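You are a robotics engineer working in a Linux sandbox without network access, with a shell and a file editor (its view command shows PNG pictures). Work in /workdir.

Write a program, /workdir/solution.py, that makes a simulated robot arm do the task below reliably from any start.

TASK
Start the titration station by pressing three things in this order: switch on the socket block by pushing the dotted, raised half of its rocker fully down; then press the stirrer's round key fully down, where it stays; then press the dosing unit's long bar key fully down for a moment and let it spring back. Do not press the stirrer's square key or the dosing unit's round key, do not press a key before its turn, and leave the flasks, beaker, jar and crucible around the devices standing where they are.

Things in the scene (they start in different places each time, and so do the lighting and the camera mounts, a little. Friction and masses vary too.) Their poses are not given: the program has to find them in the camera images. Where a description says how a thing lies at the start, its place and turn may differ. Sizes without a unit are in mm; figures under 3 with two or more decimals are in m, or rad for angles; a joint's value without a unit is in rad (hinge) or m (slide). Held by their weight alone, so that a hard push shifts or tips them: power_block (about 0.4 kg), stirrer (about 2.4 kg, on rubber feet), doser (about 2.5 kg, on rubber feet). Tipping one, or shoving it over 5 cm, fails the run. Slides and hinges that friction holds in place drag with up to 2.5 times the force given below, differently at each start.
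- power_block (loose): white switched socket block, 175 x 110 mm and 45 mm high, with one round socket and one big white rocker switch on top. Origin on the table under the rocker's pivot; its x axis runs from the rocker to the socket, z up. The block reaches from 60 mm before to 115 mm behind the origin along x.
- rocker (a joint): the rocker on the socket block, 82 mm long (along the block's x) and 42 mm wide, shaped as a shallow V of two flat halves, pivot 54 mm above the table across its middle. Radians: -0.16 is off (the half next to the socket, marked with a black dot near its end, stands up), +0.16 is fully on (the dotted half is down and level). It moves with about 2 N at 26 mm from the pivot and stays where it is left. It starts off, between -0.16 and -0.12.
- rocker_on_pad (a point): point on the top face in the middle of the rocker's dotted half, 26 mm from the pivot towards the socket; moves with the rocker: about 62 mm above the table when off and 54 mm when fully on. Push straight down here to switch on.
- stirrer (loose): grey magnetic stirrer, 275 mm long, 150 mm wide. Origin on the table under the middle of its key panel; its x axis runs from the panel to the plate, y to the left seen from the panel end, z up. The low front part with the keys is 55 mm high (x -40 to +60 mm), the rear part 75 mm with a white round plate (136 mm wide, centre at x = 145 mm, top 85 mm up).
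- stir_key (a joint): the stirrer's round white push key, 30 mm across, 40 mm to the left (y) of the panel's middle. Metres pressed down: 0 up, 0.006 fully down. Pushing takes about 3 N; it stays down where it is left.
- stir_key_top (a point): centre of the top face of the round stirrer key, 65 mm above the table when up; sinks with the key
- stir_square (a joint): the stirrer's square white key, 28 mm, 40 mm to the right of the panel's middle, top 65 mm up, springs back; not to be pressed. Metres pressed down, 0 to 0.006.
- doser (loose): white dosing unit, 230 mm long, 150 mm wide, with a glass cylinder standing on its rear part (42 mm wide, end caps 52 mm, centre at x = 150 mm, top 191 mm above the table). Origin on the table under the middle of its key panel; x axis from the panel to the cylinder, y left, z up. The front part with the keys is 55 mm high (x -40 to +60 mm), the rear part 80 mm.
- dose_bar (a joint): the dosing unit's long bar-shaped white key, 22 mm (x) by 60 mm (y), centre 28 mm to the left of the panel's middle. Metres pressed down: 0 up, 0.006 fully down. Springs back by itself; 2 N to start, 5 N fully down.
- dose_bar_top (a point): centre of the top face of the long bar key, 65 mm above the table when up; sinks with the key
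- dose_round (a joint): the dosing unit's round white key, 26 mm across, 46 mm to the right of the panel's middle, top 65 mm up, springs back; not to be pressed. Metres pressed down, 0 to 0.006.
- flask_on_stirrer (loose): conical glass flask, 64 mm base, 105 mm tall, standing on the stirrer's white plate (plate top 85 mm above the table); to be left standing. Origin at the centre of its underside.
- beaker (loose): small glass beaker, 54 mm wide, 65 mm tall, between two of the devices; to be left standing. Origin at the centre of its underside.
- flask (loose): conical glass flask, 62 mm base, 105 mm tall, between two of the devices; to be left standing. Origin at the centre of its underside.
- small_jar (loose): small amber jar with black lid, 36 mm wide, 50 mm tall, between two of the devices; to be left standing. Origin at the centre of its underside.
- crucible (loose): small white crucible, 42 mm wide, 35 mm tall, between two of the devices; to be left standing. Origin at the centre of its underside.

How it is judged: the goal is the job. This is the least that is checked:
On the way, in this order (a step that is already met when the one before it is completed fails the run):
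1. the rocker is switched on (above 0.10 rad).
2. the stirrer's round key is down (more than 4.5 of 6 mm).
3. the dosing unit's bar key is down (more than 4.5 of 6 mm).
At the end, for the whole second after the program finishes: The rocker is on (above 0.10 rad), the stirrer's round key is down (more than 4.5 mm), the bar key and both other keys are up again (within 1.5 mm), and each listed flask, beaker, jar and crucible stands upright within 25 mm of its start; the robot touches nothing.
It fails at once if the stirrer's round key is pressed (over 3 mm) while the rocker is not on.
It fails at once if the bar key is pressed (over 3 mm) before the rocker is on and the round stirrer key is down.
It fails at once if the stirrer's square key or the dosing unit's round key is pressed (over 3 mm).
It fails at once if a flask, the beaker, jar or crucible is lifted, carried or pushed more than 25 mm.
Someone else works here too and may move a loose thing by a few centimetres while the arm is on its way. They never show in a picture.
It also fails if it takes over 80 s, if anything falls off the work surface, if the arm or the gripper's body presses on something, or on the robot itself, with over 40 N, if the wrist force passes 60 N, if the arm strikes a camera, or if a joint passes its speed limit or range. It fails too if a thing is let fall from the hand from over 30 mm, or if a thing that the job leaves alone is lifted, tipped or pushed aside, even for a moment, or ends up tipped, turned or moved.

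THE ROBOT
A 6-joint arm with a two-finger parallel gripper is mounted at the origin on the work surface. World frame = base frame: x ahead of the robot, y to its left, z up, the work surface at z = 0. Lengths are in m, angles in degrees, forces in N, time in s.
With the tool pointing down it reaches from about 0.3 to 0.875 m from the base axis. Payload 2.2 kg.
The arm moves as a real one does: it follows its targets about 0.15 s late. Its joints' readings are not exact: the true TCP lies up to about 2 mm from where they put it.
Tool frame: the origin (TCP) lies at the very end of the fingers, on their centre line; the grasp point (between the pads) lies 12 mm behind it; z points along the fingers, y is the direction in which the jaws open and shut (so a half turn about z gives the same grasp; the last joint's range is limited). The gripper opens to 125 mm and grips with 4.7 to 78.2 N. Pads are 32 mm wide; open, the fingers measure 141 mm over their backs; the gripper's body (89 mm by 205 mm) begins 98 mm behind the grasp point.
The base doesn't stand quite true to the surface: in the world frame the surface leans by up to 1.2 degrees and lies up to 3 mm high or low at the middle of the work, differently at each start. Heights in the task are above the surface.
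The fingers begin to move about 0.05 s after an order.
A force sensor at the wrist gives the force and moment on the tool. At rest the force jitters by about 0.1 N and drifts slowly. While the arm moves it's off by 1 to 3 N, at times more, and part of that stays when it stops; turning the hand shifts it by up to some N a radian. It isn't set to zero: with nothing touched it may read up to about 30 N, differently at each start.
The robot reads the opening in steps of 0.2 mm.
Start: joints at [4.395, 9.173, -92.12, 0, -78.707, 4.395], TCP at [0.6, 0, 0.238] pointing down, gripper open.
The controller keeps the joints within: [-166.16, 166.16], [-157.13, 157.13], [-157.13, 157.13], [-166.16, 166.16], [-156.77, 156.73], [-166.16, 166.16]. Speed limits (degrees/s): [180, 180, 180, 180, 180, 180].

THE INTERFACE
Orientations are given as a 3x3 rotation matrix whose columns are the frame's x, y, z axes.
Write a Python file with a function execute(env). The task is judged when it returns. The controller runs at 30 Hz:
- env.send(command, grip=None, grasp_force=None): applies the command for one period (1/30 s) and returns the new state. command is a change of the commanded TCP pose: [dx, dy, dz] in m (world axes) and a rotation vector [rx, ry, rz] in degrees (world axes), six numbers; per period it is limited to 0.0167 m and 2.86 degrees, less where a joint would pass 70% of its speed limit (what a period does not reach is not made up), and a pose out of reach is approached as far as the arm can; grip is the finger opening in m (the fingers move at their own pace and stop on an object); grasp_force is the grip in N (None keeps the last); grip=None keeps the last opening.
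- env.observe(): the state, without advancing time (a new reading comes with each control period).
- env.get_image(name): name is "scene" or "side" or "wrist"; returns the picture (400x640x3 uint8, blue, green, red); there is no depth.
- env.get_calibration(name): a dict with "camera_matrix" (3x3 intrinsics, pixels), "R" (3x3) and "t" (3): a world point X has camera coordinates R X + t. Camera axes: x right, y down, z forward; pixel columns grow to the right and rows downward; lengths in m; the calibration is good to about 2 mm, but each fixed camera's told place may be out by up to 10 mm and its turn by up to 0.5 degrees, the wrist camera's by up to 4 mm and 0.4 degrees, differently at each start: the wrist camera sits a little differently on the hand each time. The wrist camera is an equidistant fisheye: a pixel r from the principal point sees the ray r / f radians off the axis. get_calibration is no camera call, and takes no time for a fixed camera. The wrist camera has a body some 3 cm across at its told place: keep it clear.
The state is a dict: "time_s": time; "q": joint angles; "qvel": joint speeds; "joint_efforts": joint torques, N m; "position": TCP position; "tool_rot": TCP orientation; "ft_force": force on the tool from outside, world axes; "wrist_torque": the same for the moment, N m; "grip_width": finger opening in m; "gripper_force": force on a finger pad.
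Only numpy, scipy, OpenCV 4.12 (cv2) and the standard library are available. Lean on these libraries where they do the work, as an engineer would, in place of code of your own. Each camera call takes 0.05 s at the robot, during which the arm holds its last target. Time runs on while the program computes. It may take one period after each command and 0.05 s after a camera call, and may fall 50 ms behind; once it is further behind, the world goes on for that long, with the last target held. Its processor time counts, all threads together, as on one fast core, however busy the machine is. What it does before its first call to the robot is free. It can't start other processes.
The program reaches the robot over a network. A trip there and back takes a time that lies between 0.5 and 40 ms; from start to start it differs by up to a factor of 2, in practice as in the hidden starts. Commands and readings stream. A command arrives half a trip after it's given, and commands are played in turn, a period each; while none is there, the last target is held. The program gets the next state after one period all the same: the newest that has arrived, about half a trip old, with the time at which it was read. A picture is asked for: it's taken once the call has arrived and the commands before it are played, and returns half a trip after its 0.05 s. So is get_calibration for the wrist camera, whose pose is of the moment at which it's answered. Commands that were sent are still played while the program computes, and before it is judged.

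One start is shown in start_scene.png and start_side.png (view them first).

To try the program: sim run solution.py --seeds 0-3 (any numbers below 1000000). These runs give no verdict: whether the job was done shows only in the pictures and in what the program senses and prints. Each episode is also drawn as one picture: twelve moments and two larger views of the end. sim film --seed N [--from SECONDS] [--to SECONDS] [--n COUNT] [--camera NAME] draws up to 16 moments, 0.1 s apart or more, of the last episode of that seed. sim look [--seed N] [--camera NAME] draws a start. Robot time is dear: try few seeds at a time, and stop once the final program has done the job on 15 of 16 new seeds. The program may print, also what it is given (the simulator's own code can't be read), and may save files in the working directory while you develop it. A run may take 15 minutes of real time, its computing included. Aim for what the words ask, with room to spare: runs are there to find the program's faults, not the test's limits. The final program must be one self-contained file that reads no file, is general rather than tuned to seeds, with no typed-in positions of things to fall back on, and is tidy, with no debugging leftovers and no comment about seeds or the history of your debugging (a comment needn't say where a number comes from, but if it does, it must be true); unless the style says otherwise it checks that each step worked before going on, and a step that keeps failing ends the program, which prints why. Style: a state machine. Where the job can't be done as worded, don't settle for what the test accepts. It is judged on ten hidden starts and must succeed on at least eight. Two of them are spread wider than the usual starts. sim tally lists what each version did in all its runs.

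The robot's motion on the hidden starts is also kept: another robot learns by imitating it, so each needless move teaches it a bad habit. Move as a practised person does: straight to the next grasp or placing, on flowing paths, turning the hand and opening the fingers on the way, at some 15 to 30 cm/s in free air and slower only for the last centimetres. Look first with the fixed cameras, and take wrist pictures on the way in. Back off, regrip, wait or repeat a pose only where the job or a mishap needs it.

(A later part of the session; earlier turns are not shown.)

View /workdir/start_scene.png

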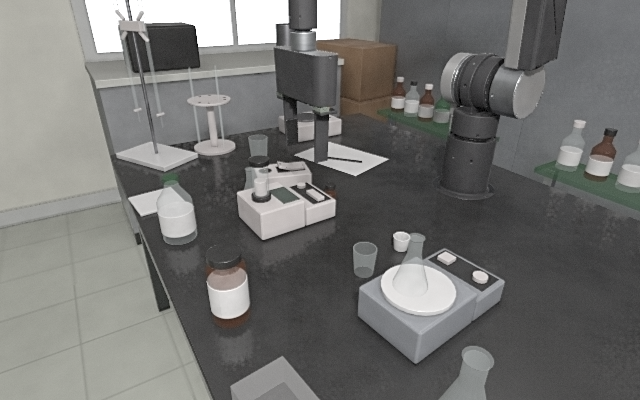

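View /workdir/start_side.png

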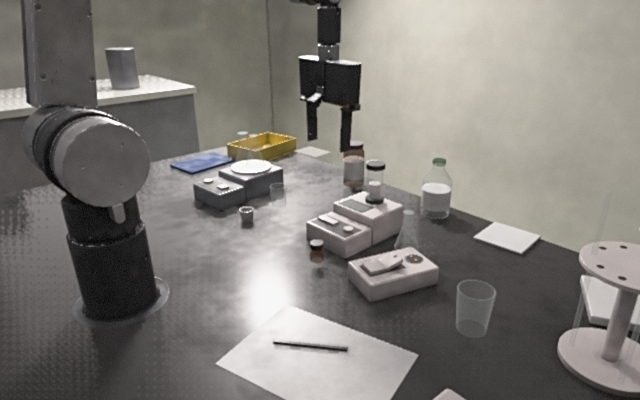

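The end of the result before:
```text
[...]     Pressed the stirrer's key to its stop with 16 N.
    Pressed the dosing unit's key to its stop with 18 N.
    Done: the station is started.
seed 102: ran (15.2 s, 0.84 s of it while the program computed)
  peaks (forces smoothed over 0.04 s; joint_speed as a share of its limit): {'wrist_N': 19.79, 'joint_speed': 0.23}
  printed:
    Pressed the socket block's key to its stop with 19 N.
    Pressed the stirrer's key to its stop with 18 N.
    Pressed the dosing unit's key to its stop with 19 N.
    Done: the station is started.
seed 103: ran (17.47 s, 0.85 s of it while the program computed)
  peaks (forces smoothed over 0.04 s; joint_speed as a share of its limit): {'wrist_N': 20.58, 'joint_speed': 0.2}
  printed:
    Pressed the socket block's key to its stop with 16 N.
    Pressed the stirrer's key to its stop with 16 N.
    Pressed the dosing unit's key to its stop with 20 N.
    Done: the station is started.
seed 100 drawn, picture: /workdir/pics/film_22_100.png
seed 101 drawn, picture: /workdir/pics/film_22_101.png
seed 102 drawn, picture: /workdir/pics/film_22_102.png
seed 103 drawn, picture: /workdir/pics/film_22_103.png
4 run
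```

```bash
cd /workdir; sim run solution.py --seeds 104-109 | grep -v drawn; sim run solution.py --seeds 110-115 | grep -v drawn; python3 - <<'E'
import cv2,glob,numpy as np
F=[sorted(glob.glob(f'pics/film_*_{s}.png'))[-1] for s in range(100,116)]
I=[cv2.imread(f) for f in F]
for n in range(2):
    T=[np.hstack([cv2.resize(i[:225,:300],(480,360),interpolation=cv2.INTER_CUBIC),cv2.resize(i[450:675,900:],(480,360),interpolation=cv2.INTER_CUBIC)]) for i in I[8*n:8*n+8]]
    cv2.imwrite(f'se{n}.png',np.vstack([np.hstack(T[2*k:2*k+2]) for k in range(4)]))
    T=[np.hstack([i[675:985,:600],i[775:1085,720:1140]]) for i in I[8*n:8*n+8]]
    cv2.imwrite(f'end{n}.png',np.vstack([np.hstack(T[2*k:2*k+2]) for k in range(4)]))
E
```

View /workdir/end0.png

View /workdir/end1.png

```text
seed 104: ran (16.08 s, 0.82 s of it while the program computed)
  peaks (forces smoothed over 0.04 s; joint_speed as a share of its limit): {'wrist_N': 23.75, 'joint_speed': 0.28}
  printed:
    Pressed the socket block's key to its stop with 17 N.
    Pressed the stirrer's key to its stop with 20 N.
    Pressed the dosing unit's key to its stop with 22 N.
    Done: the station is started.
seed 105: ran (16.11 s, 0.9 s of it while the program computed)
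  peaks (forces smoothed over 0.04 s; joint_speed as a share of its limit): {'wrist_N': 19.57, 'joint_speed': 0.17}
  printed:
    Pressed the socket block's key to its stop with 17 N.
    Pressed the stirrer's key to its stop with 19 N.
    Pressed the dosing unit's key to its stop with 17 N.
    Done: the station is started.
seed 106: ran (15.69 s, 0.79 s of it while the program computed)
  peaks (forces smoothed over 0.04 s; joint_speed as a share of its limit): {'wrist_N': 21.9, 'joint_speed': 0.25}
  printed:
    Pressed the socket block's key to its stop with 20 N.
    Pressed the stirrer's key to its stop with 17 N.
    Pressed the dosing unit's key to its stop with 21 N.
    Done: the station is started.
seed 107: ran (15.11 s, 0.85 s of it while the program computed)
  peaks (forces smoothed over 0.04 s; joint_speed as a share of its limit): {'wrist_N': 17.92, 'joint_speed': 0.23}
  printed:
    Pressed the socket block's key to its stop with 17 N.
    Pressed the stirrer's key to its stop with 17 N.
    Pressed the dosing unit's key to its stop with 17 N.
    Done: the station is started.
seed 108: ran (15.45 s, 0.58 s of it while the program computed)
  peaks (forces smoothed over 0.04 s; joint_speed as a share of its limit): {'wrist_N': 18.84, 'joint_speed': 0.22}
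  printed:
    Pressed the socket block's key to its stop with 15 N.
    Pressed the stirrer's key to its stop with 15 N.
    Pressed the dosing unit's key to its stop with 18 N.
    Done: the station is started.
seed 109: ran (15.91 s, 0.62 s of it while the program computed)
  peaks (forces smoothed over 0.04 s; joint_speed as a share of its limit): {'wrist_N': 22.67, 'joint_speed': 0.22}
  printed:
    Pressed the socket block's key to its stop with 18 N.
    Pressed the stirrer's key to its stop with 18 N.
    Pressed the dosing unit's key to its stop with 22 N.
    Done: the station is started.
6 run
seed 110: ran (18.17 s, 0.83 s of it while the program computed)
  peaks (forces smoothed over 0.04 s; joint_speed as a share of its limit): {'wrist_N': 18.73, 'joint_speed': 0.24}
  printed:
    Pressed the socket block's key to its stop with 17 N.
    Pressed the stirrer's key to its stop with 13 N.
    Pressed the dosing unit's key to its stop with 18 N.
    Done: the station is started.
seed 111: ran (16.62 s, 0.78 s of it while the program computed)
  peaks (forces smoothed over 0.04 s; joint_speed as a share of its limit): {'wrist_N': 18.53, 'joint_speed': 0.26}
  printed:
    Pressed the socket block's key to its stop with 18 N.
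    Pressed the stirrer's key to its stop with 16 N.
    Pressed the dosing unit's key to its stop with 16 N.
    Done: the station is started.
seed 112: ran (16.88 s, 0.8 s of it while the program computed)
  peaks (forces smoothed over 0.04 s; joint_speed as a share of its limit): {'wrist_N': 22.37, 'joint_speed': 0.23}
  printed:
    Pressed the socket block's key to its stop with 17 N.
    Pressed the stirrer's key to its stop with 16 N.
    Pressed the dosing unit's key to its stop with 21 N.
    Done: the station is started.
seed 113: ran (15.27 s, 0.84 s of it while the program computed)
  peaks (forces smoothed over 0.04 s; joint_speed as a share of its limit): {'wrist_N': 22.87, 'joint_speed': 0.24}
  printed:
    Pressed the socket block's key to its stop with 18 N.
    Pressed the stirrer's key to its stop with 21 N.
    Pressed the dosing unit's key to its stop with 19 N.
    Done: the station is started.
seed 114: ran (15.22 s, 0.61 s of it while the program computed)
  peaks (forces smoothed over 0.04 s; joint_speed as a share of its limit): {'wrist_N': 20.56, 'joint_speed': 0.17}
  printed:
    Pressed the socket block's key to its stop with 18 N.
    Pressed the stirrer's key to its stop with 19 N.
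    Pressed the dosing unit's key to its stop with 16 N.
    Done: the station is started.
seed 115: ran (14.37 s, 0.57 s of it while the program computed)
  peaks (forces smoothed over 0.04 s; joint_speed as a share of its limit): {'wrist_N': 18.74, 'joint_speed': 0.25}
  printed:
    Pressed the socket block's key to its stop with 17 N.
    Pressed the stirrer's key to its stop with 17 N.
    Pressed the dosing unit's key to its stop with 18 N.
    Done: the station is started.
6 run
```

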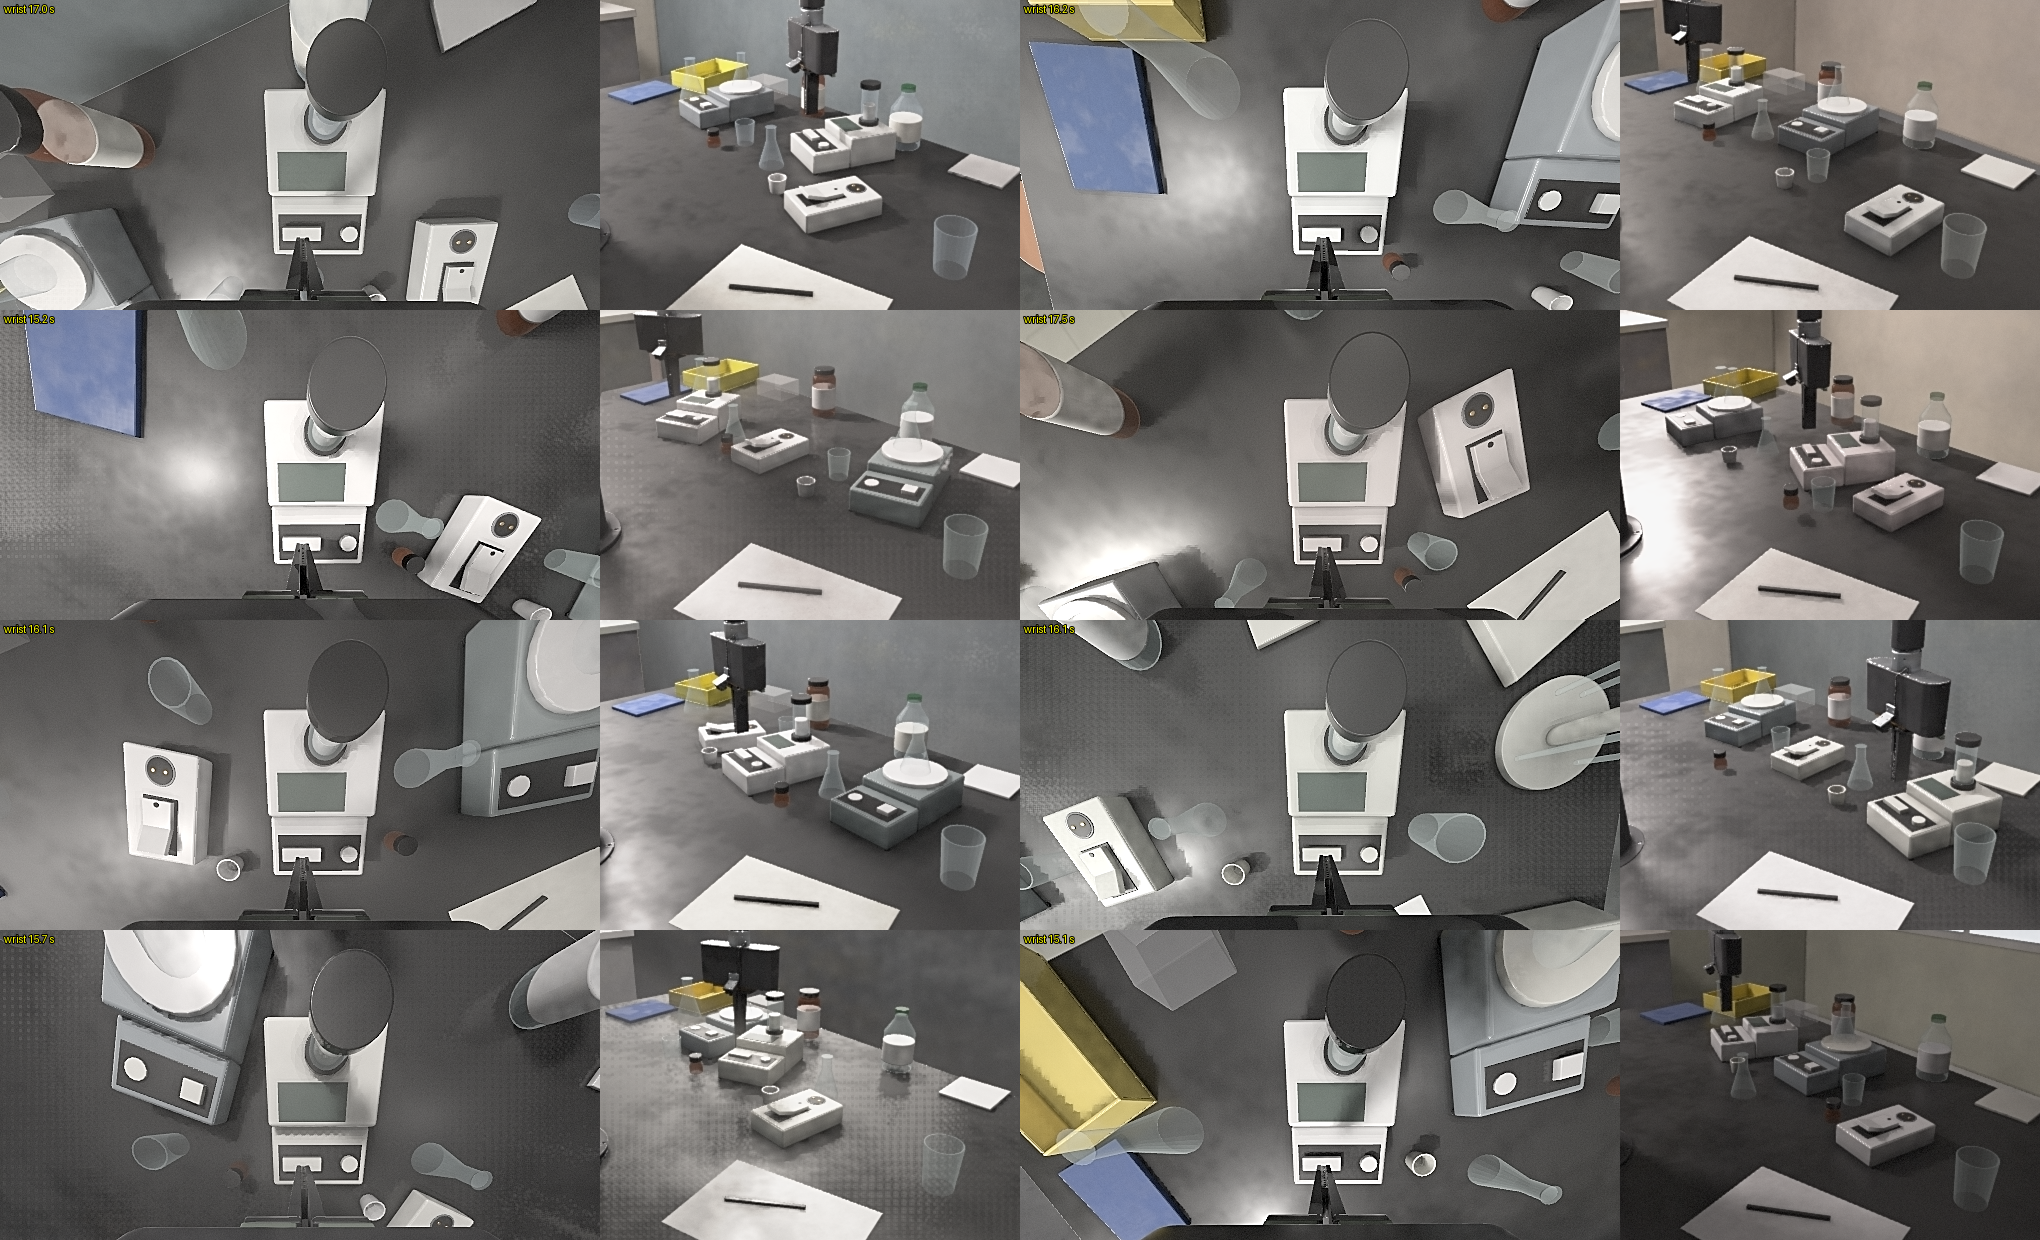

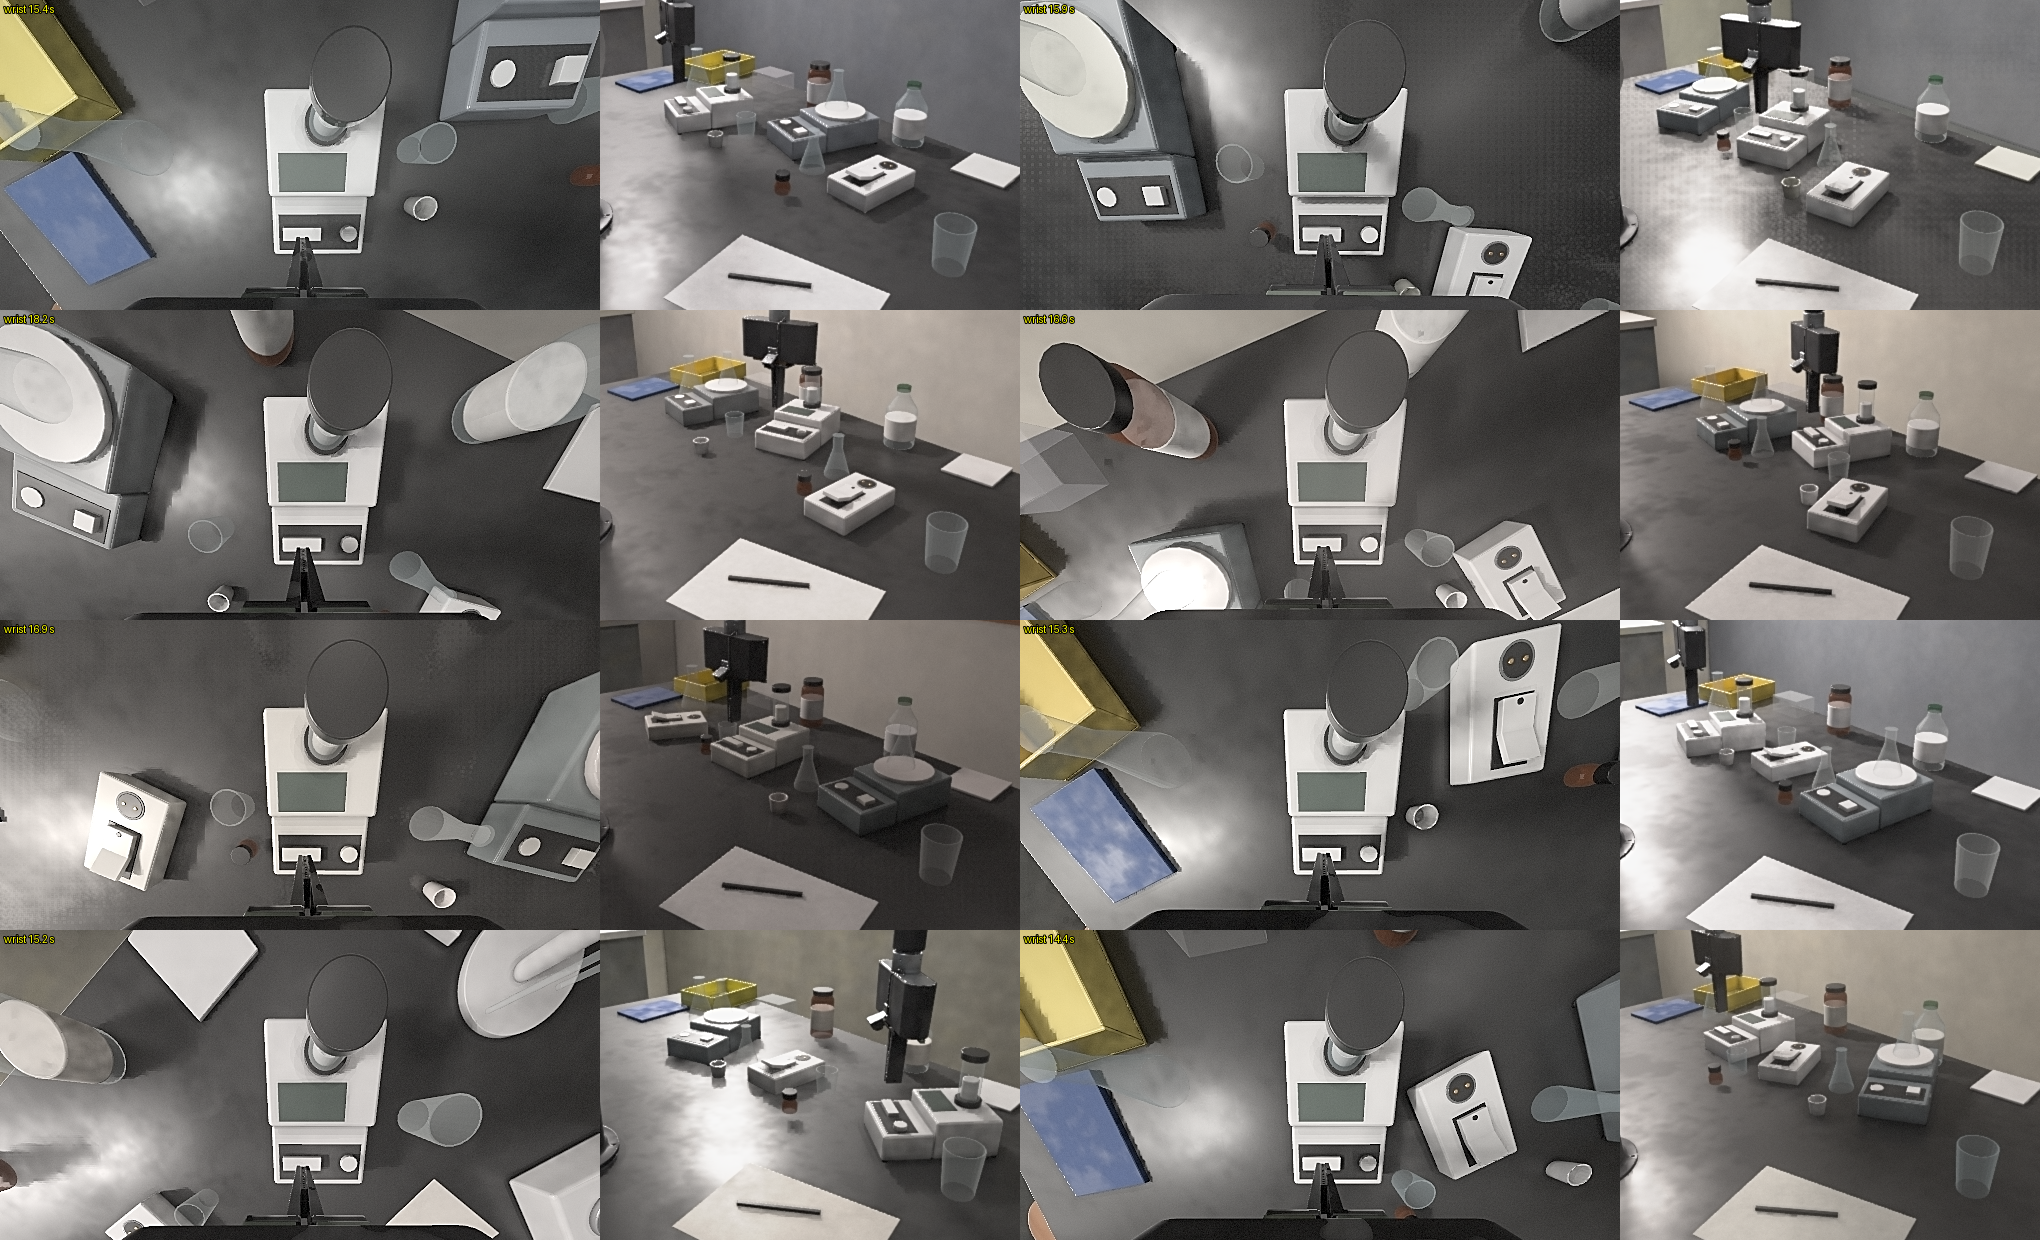

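View /workdir/se0.png

View /workdir/se1.png

```bash
cd /workdir; sim tally; mkdir -p dev; mv a?.py t?.py cap.py dev.py devwrap.py exp.py inject.py logwrap.py plot.py run_*.py vision.py m.png m2.png end?.png data old dev/; rm -rf __pycache__; sed -n 1,65p solution.py; grep -n -i -E "seed|open\(|debug" solution.py; ls
```

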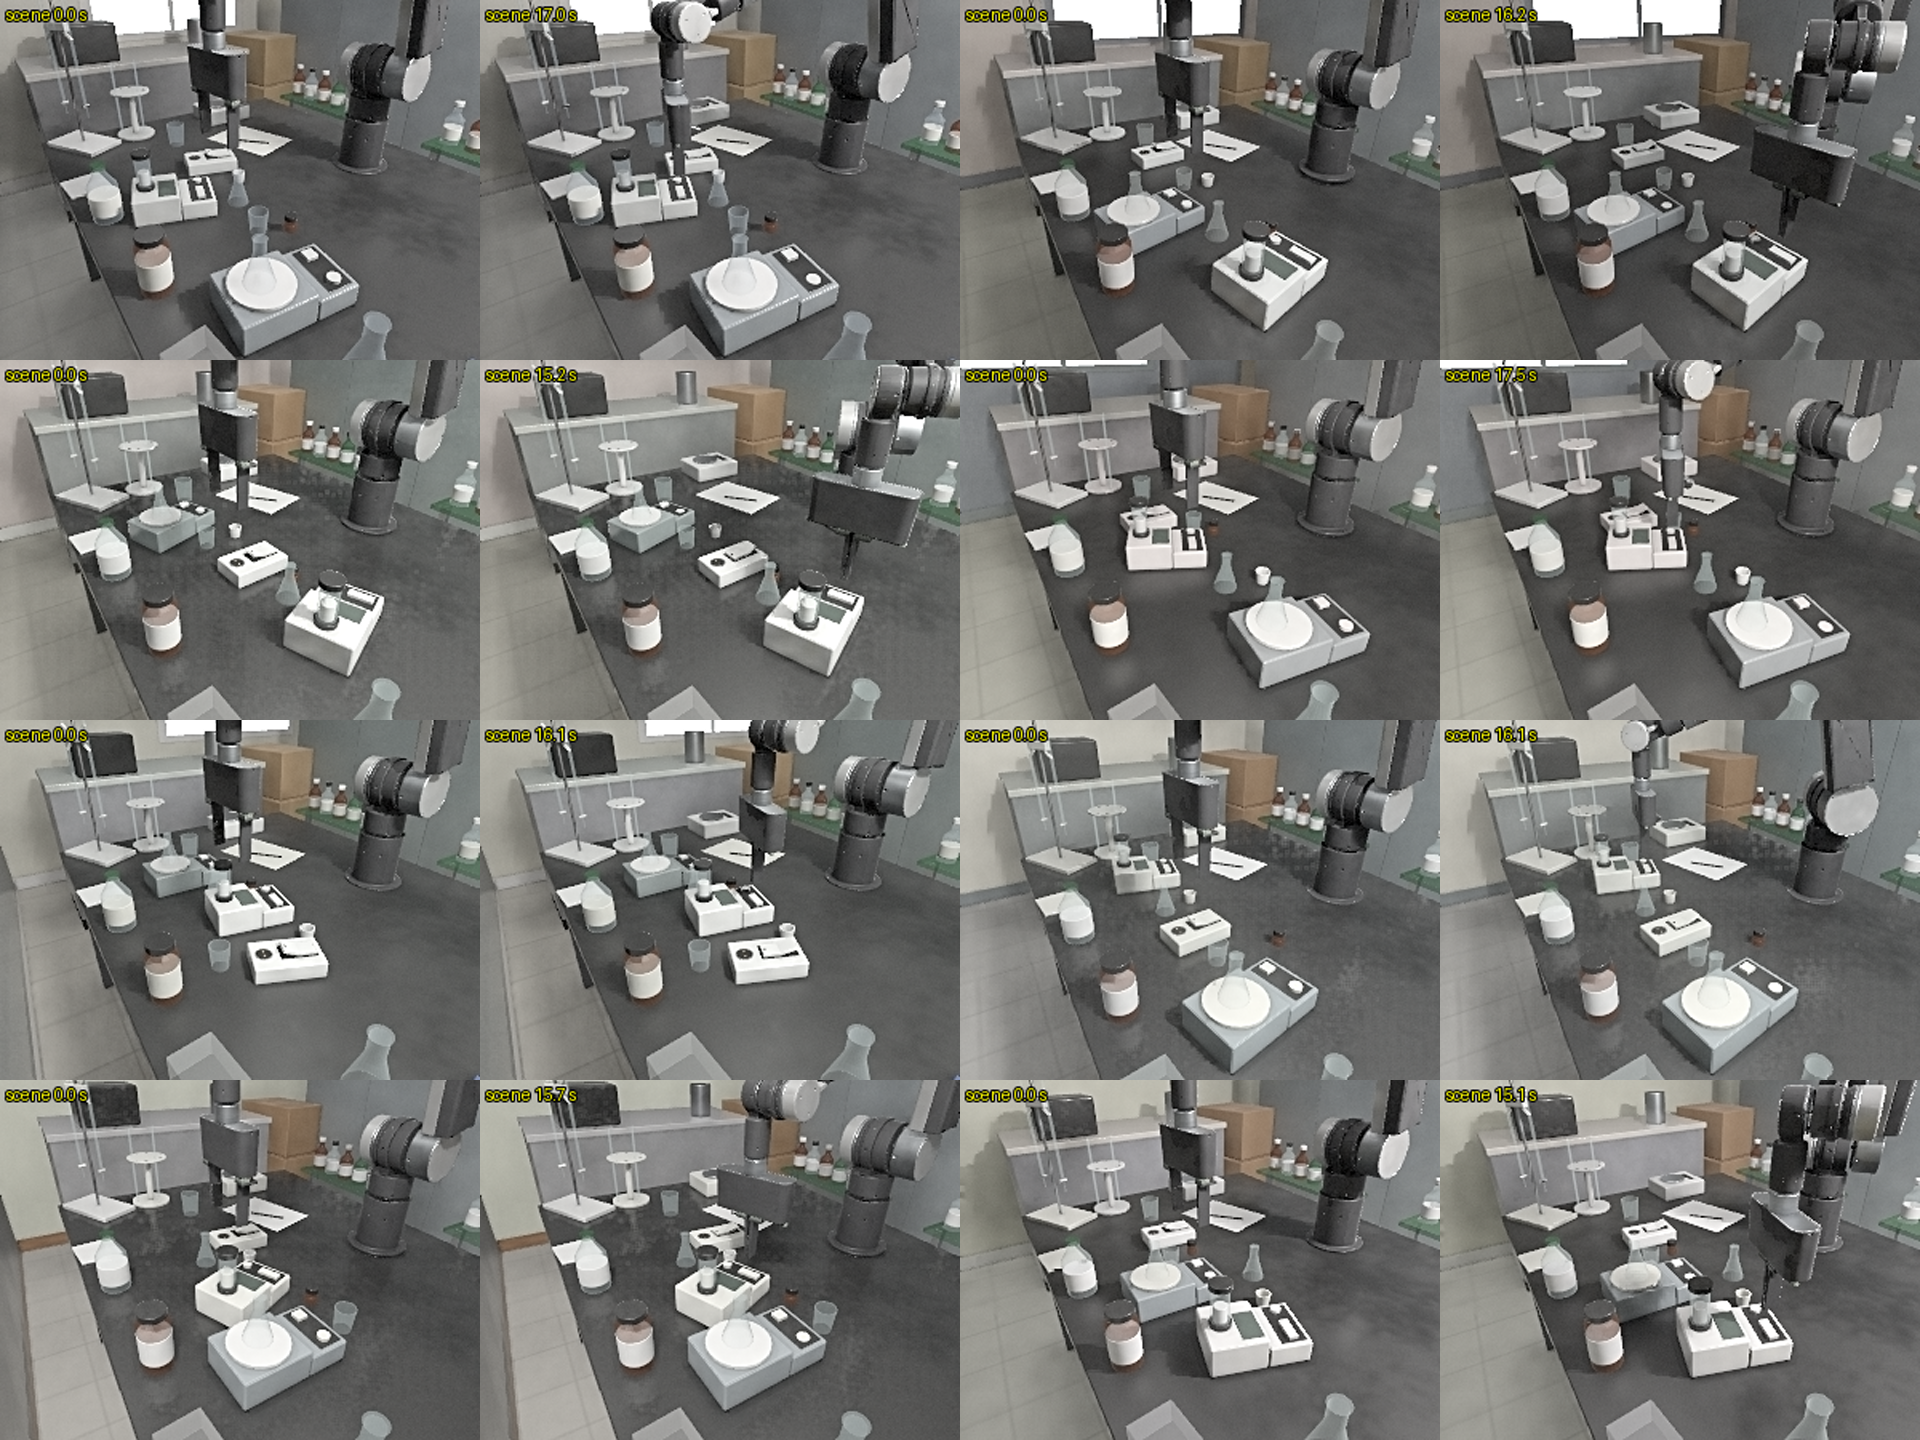

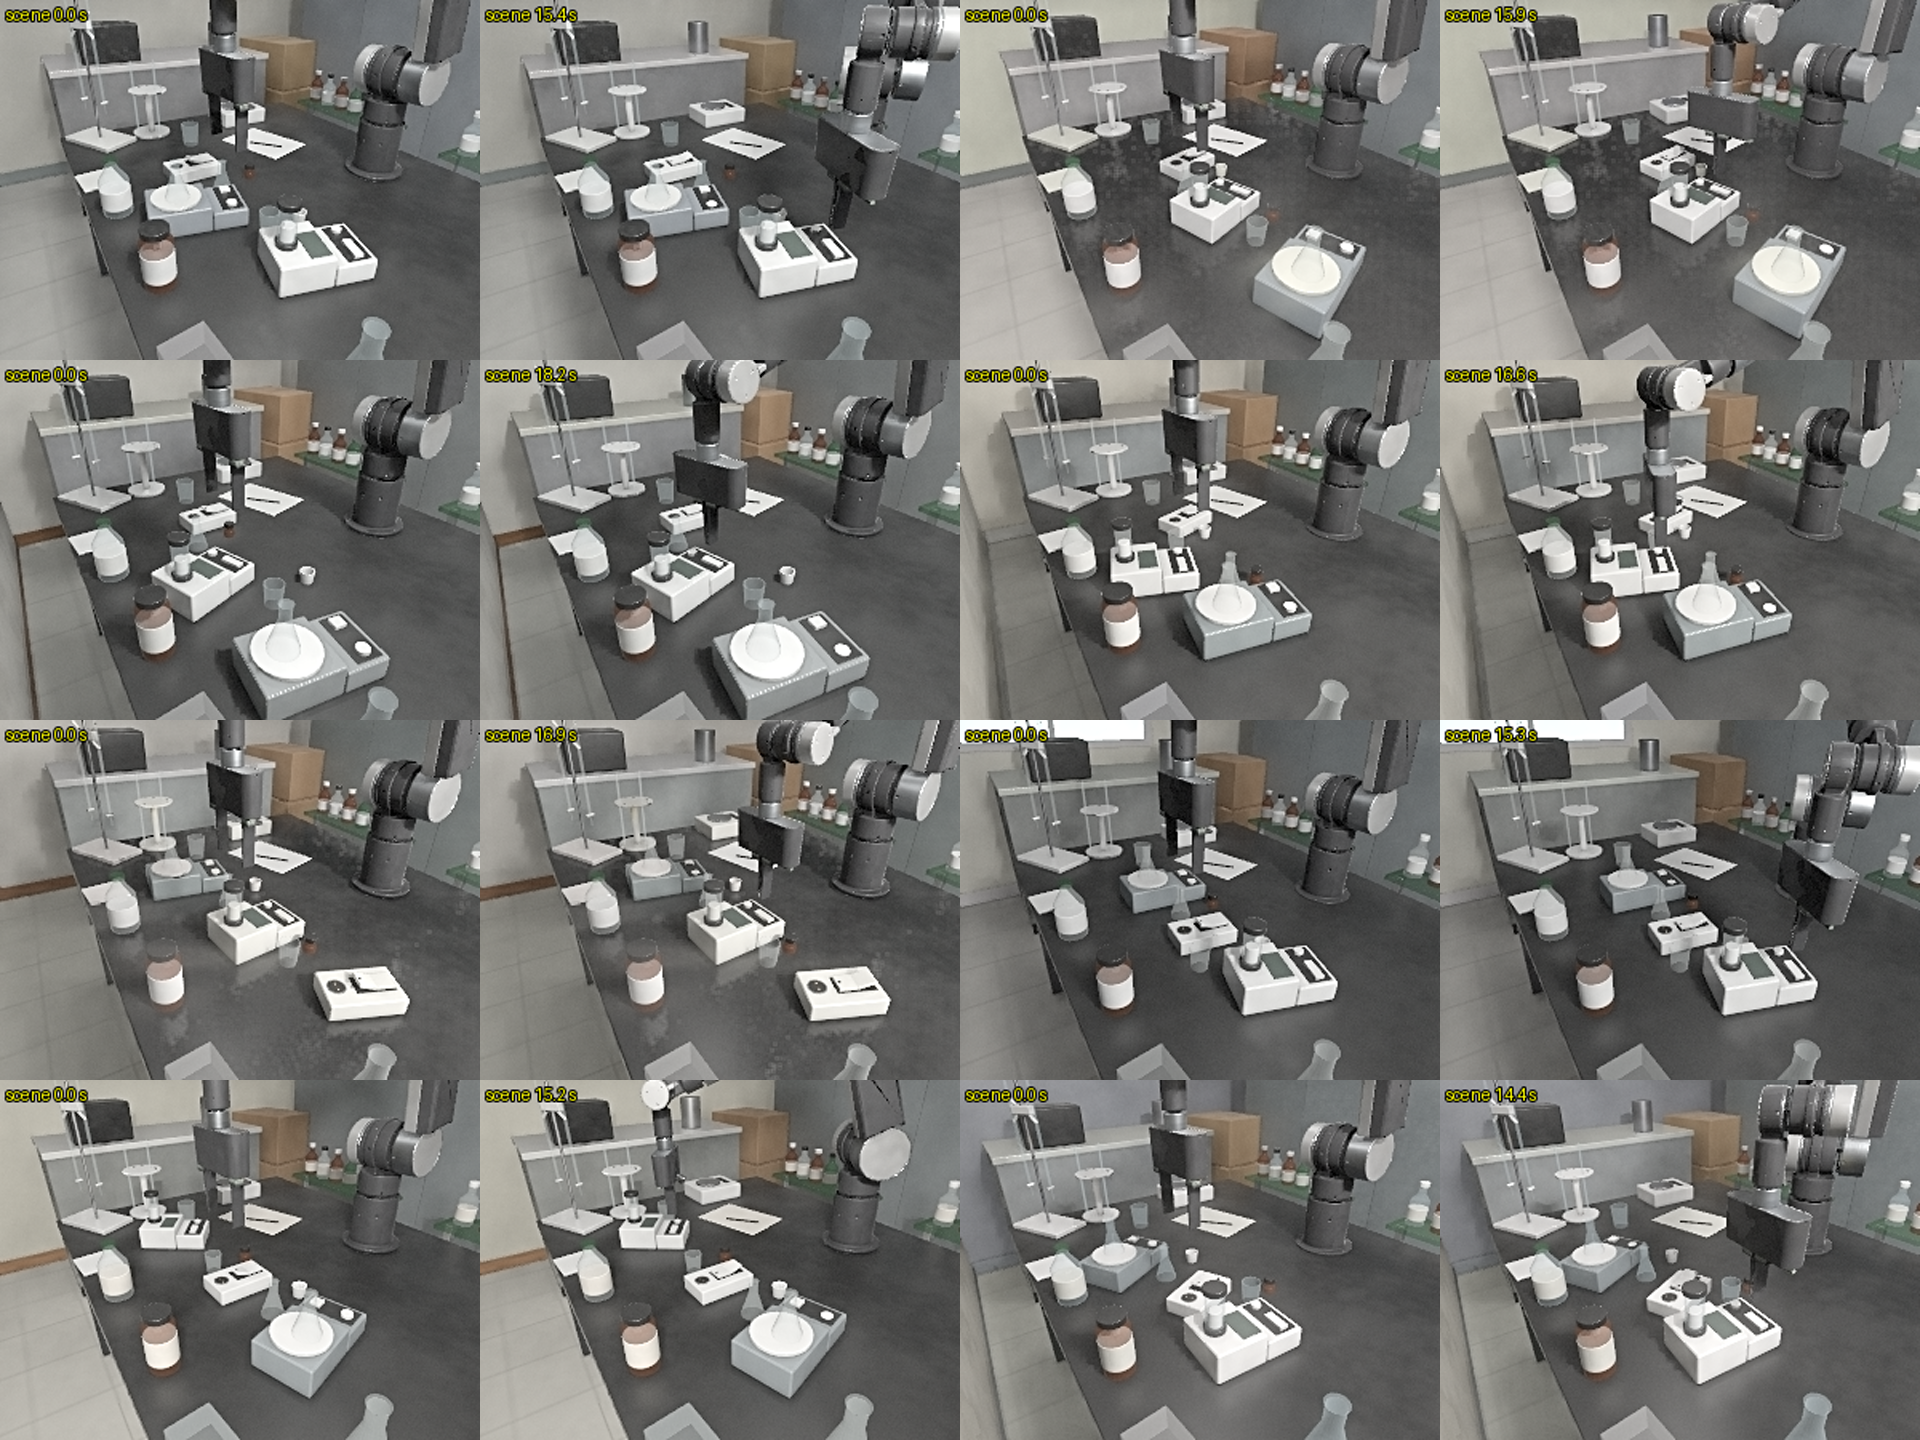

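```text
version 1, cap.py: 4 runs, on seeds 0-3; peak wrist force 1 N, highest fall 0 mm, largest shift of a thing to be left alone 0 mm
version 2, run_exp.py: 2 runs, on seeds 0-1; peak wrist force 23 N, highest fall 0 mm, largest shift of a thing to be left alone 0 mm
version 3, run_dev.py: 4 runs, on seeds 2-5; peak wrist force 22 N, highest fall 0 mm, largest shift of a thing to be left alone 0 mm
version 4, run_dev.py: 6 runs, on seeds 6-11; peak wrist force 23 N, highest fall 0 mm, largest shift of a thing to be left alone 0 mm
version 5, run_inj.py: 2 runs, on seeds 12-13; peak wrist force 21 N, highest fall 0 mm, largest shift of a thing to be left alone 0 mm
version 6, solution.py as it stands: 16 runs, on seeds 100-115; peak wrist force 24 N, highest fall 0 mm, largest shift of a thing to be left alone 0 mm
"""Start the titration station: rocker switch, round stirrer key, dosing bar key.

The three cameras give a rough pose of each device by matching edge models. The
closed fingers then travel to each key on one arch, wrist pictures correct the
goal on the way in, and the key is pushed until the wrist feels its end stop.

Poses of devices and of the hand are arrays (x, y, z, yaw) in m and rad.
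"""
from dataclasses import dataclass
from enum import Enum, auto
from itertools import combinations, product

import cv2
import numpy as np
from scipy.optimize import least_squares
from scipy.spatial.transform import Rotation

# The robot
PERIOD = 1 / 30
START_TARGET = (0.6, 0.0, 0.238, 0.0)   # commanded TCP pose at the start
REACH = (0.3, 0.875)
PICTURE_AGE = 0.06                      # s from exposure to the state that follows the picture
HAND_IN_PICTURE = np.array([(0, 298), (278, 298), (305, 211), (341, 211), (368, 298),
                            (640, 298), (640, 400), (0, 400)])  # body and closed fingers, px
# Parts of the hand: height above the TCP, half sizes along tool x and y
HAND_PARTS = ((0.0, 0.020, 0.020), (0.110, 0.045, 0.103))

# Free motion
SPEED = 0.28
ACCELERATION = 0.8
BRAKING_TIME = 0.28      # the speed falls off as the remaining way over this time
GOAL_SPEED = 0.12        # how fast a corrected goal is blended into the path
TURN_RADIUS = 0.25       # m of path that a radian of hand turn counts for
INNER_RADIUS = 0.37      # paths bend around the base at this distance
SAFE_HEIGHT = 0.135      # clears the loose glassware anywhere on the table
FREE_RADIUS = 0.030      # no loose thing stands this close to a key
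TOWER_RADIUS = 0.030     # towers are the dosing cylinder and the flask on the stirrer
TOWER_HEIGHT = 0.225     # with a margin on top
TOWER_CLEARANCE = 0.050
TWIST_COST = 0.02        # m of clearance that a radian of extra hand turn must gain
LIFT_OFF = 0.015         # after this much way the fingers are off the last key
BUMP_FORCE = 12.0

# Looking
SURVEY_MATCH = 0.6       # least sum of the three cameras' scores
WRIST_MATCH = 0.6        # least share of visible edge points that fit
TABLE_ERROR = 0.03       # a fit that puts the table further off than this is false
LOOK_DISTANCES = (0.085, 0.04, 0.009)  # remaining way at which a wrist picture is taken
AGREEMENT = 0.006        # two sightings this close together confirm a key's place
MOVED = 0.020            # a key this far from its last sighting is reported
EXTRA_LOOKS = 5

# Pressing
KEY_GAP = 0.006          # the slow push starts this far above the key
PRESS_SPEED = 0.022
CREEP_SPEED = 0.002
PRESS_LEAD = 0.0036      # the target leads the fingers by this much, which limits the force
STOP_FORCE = 11.5        # more than any key resists with before its end stop
DRAG_FORCE = 0.7         # less than any key resists with
HEIGHT_ERROR = 0.006     # of a key's height as the wrist camera sees it
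ON_KEY = 0.008
LIFT = 0.06
ATTEMPTS = 3


dev
pics
se0.png
se1.png
solution.py
start_scene.png
start_side.png
```

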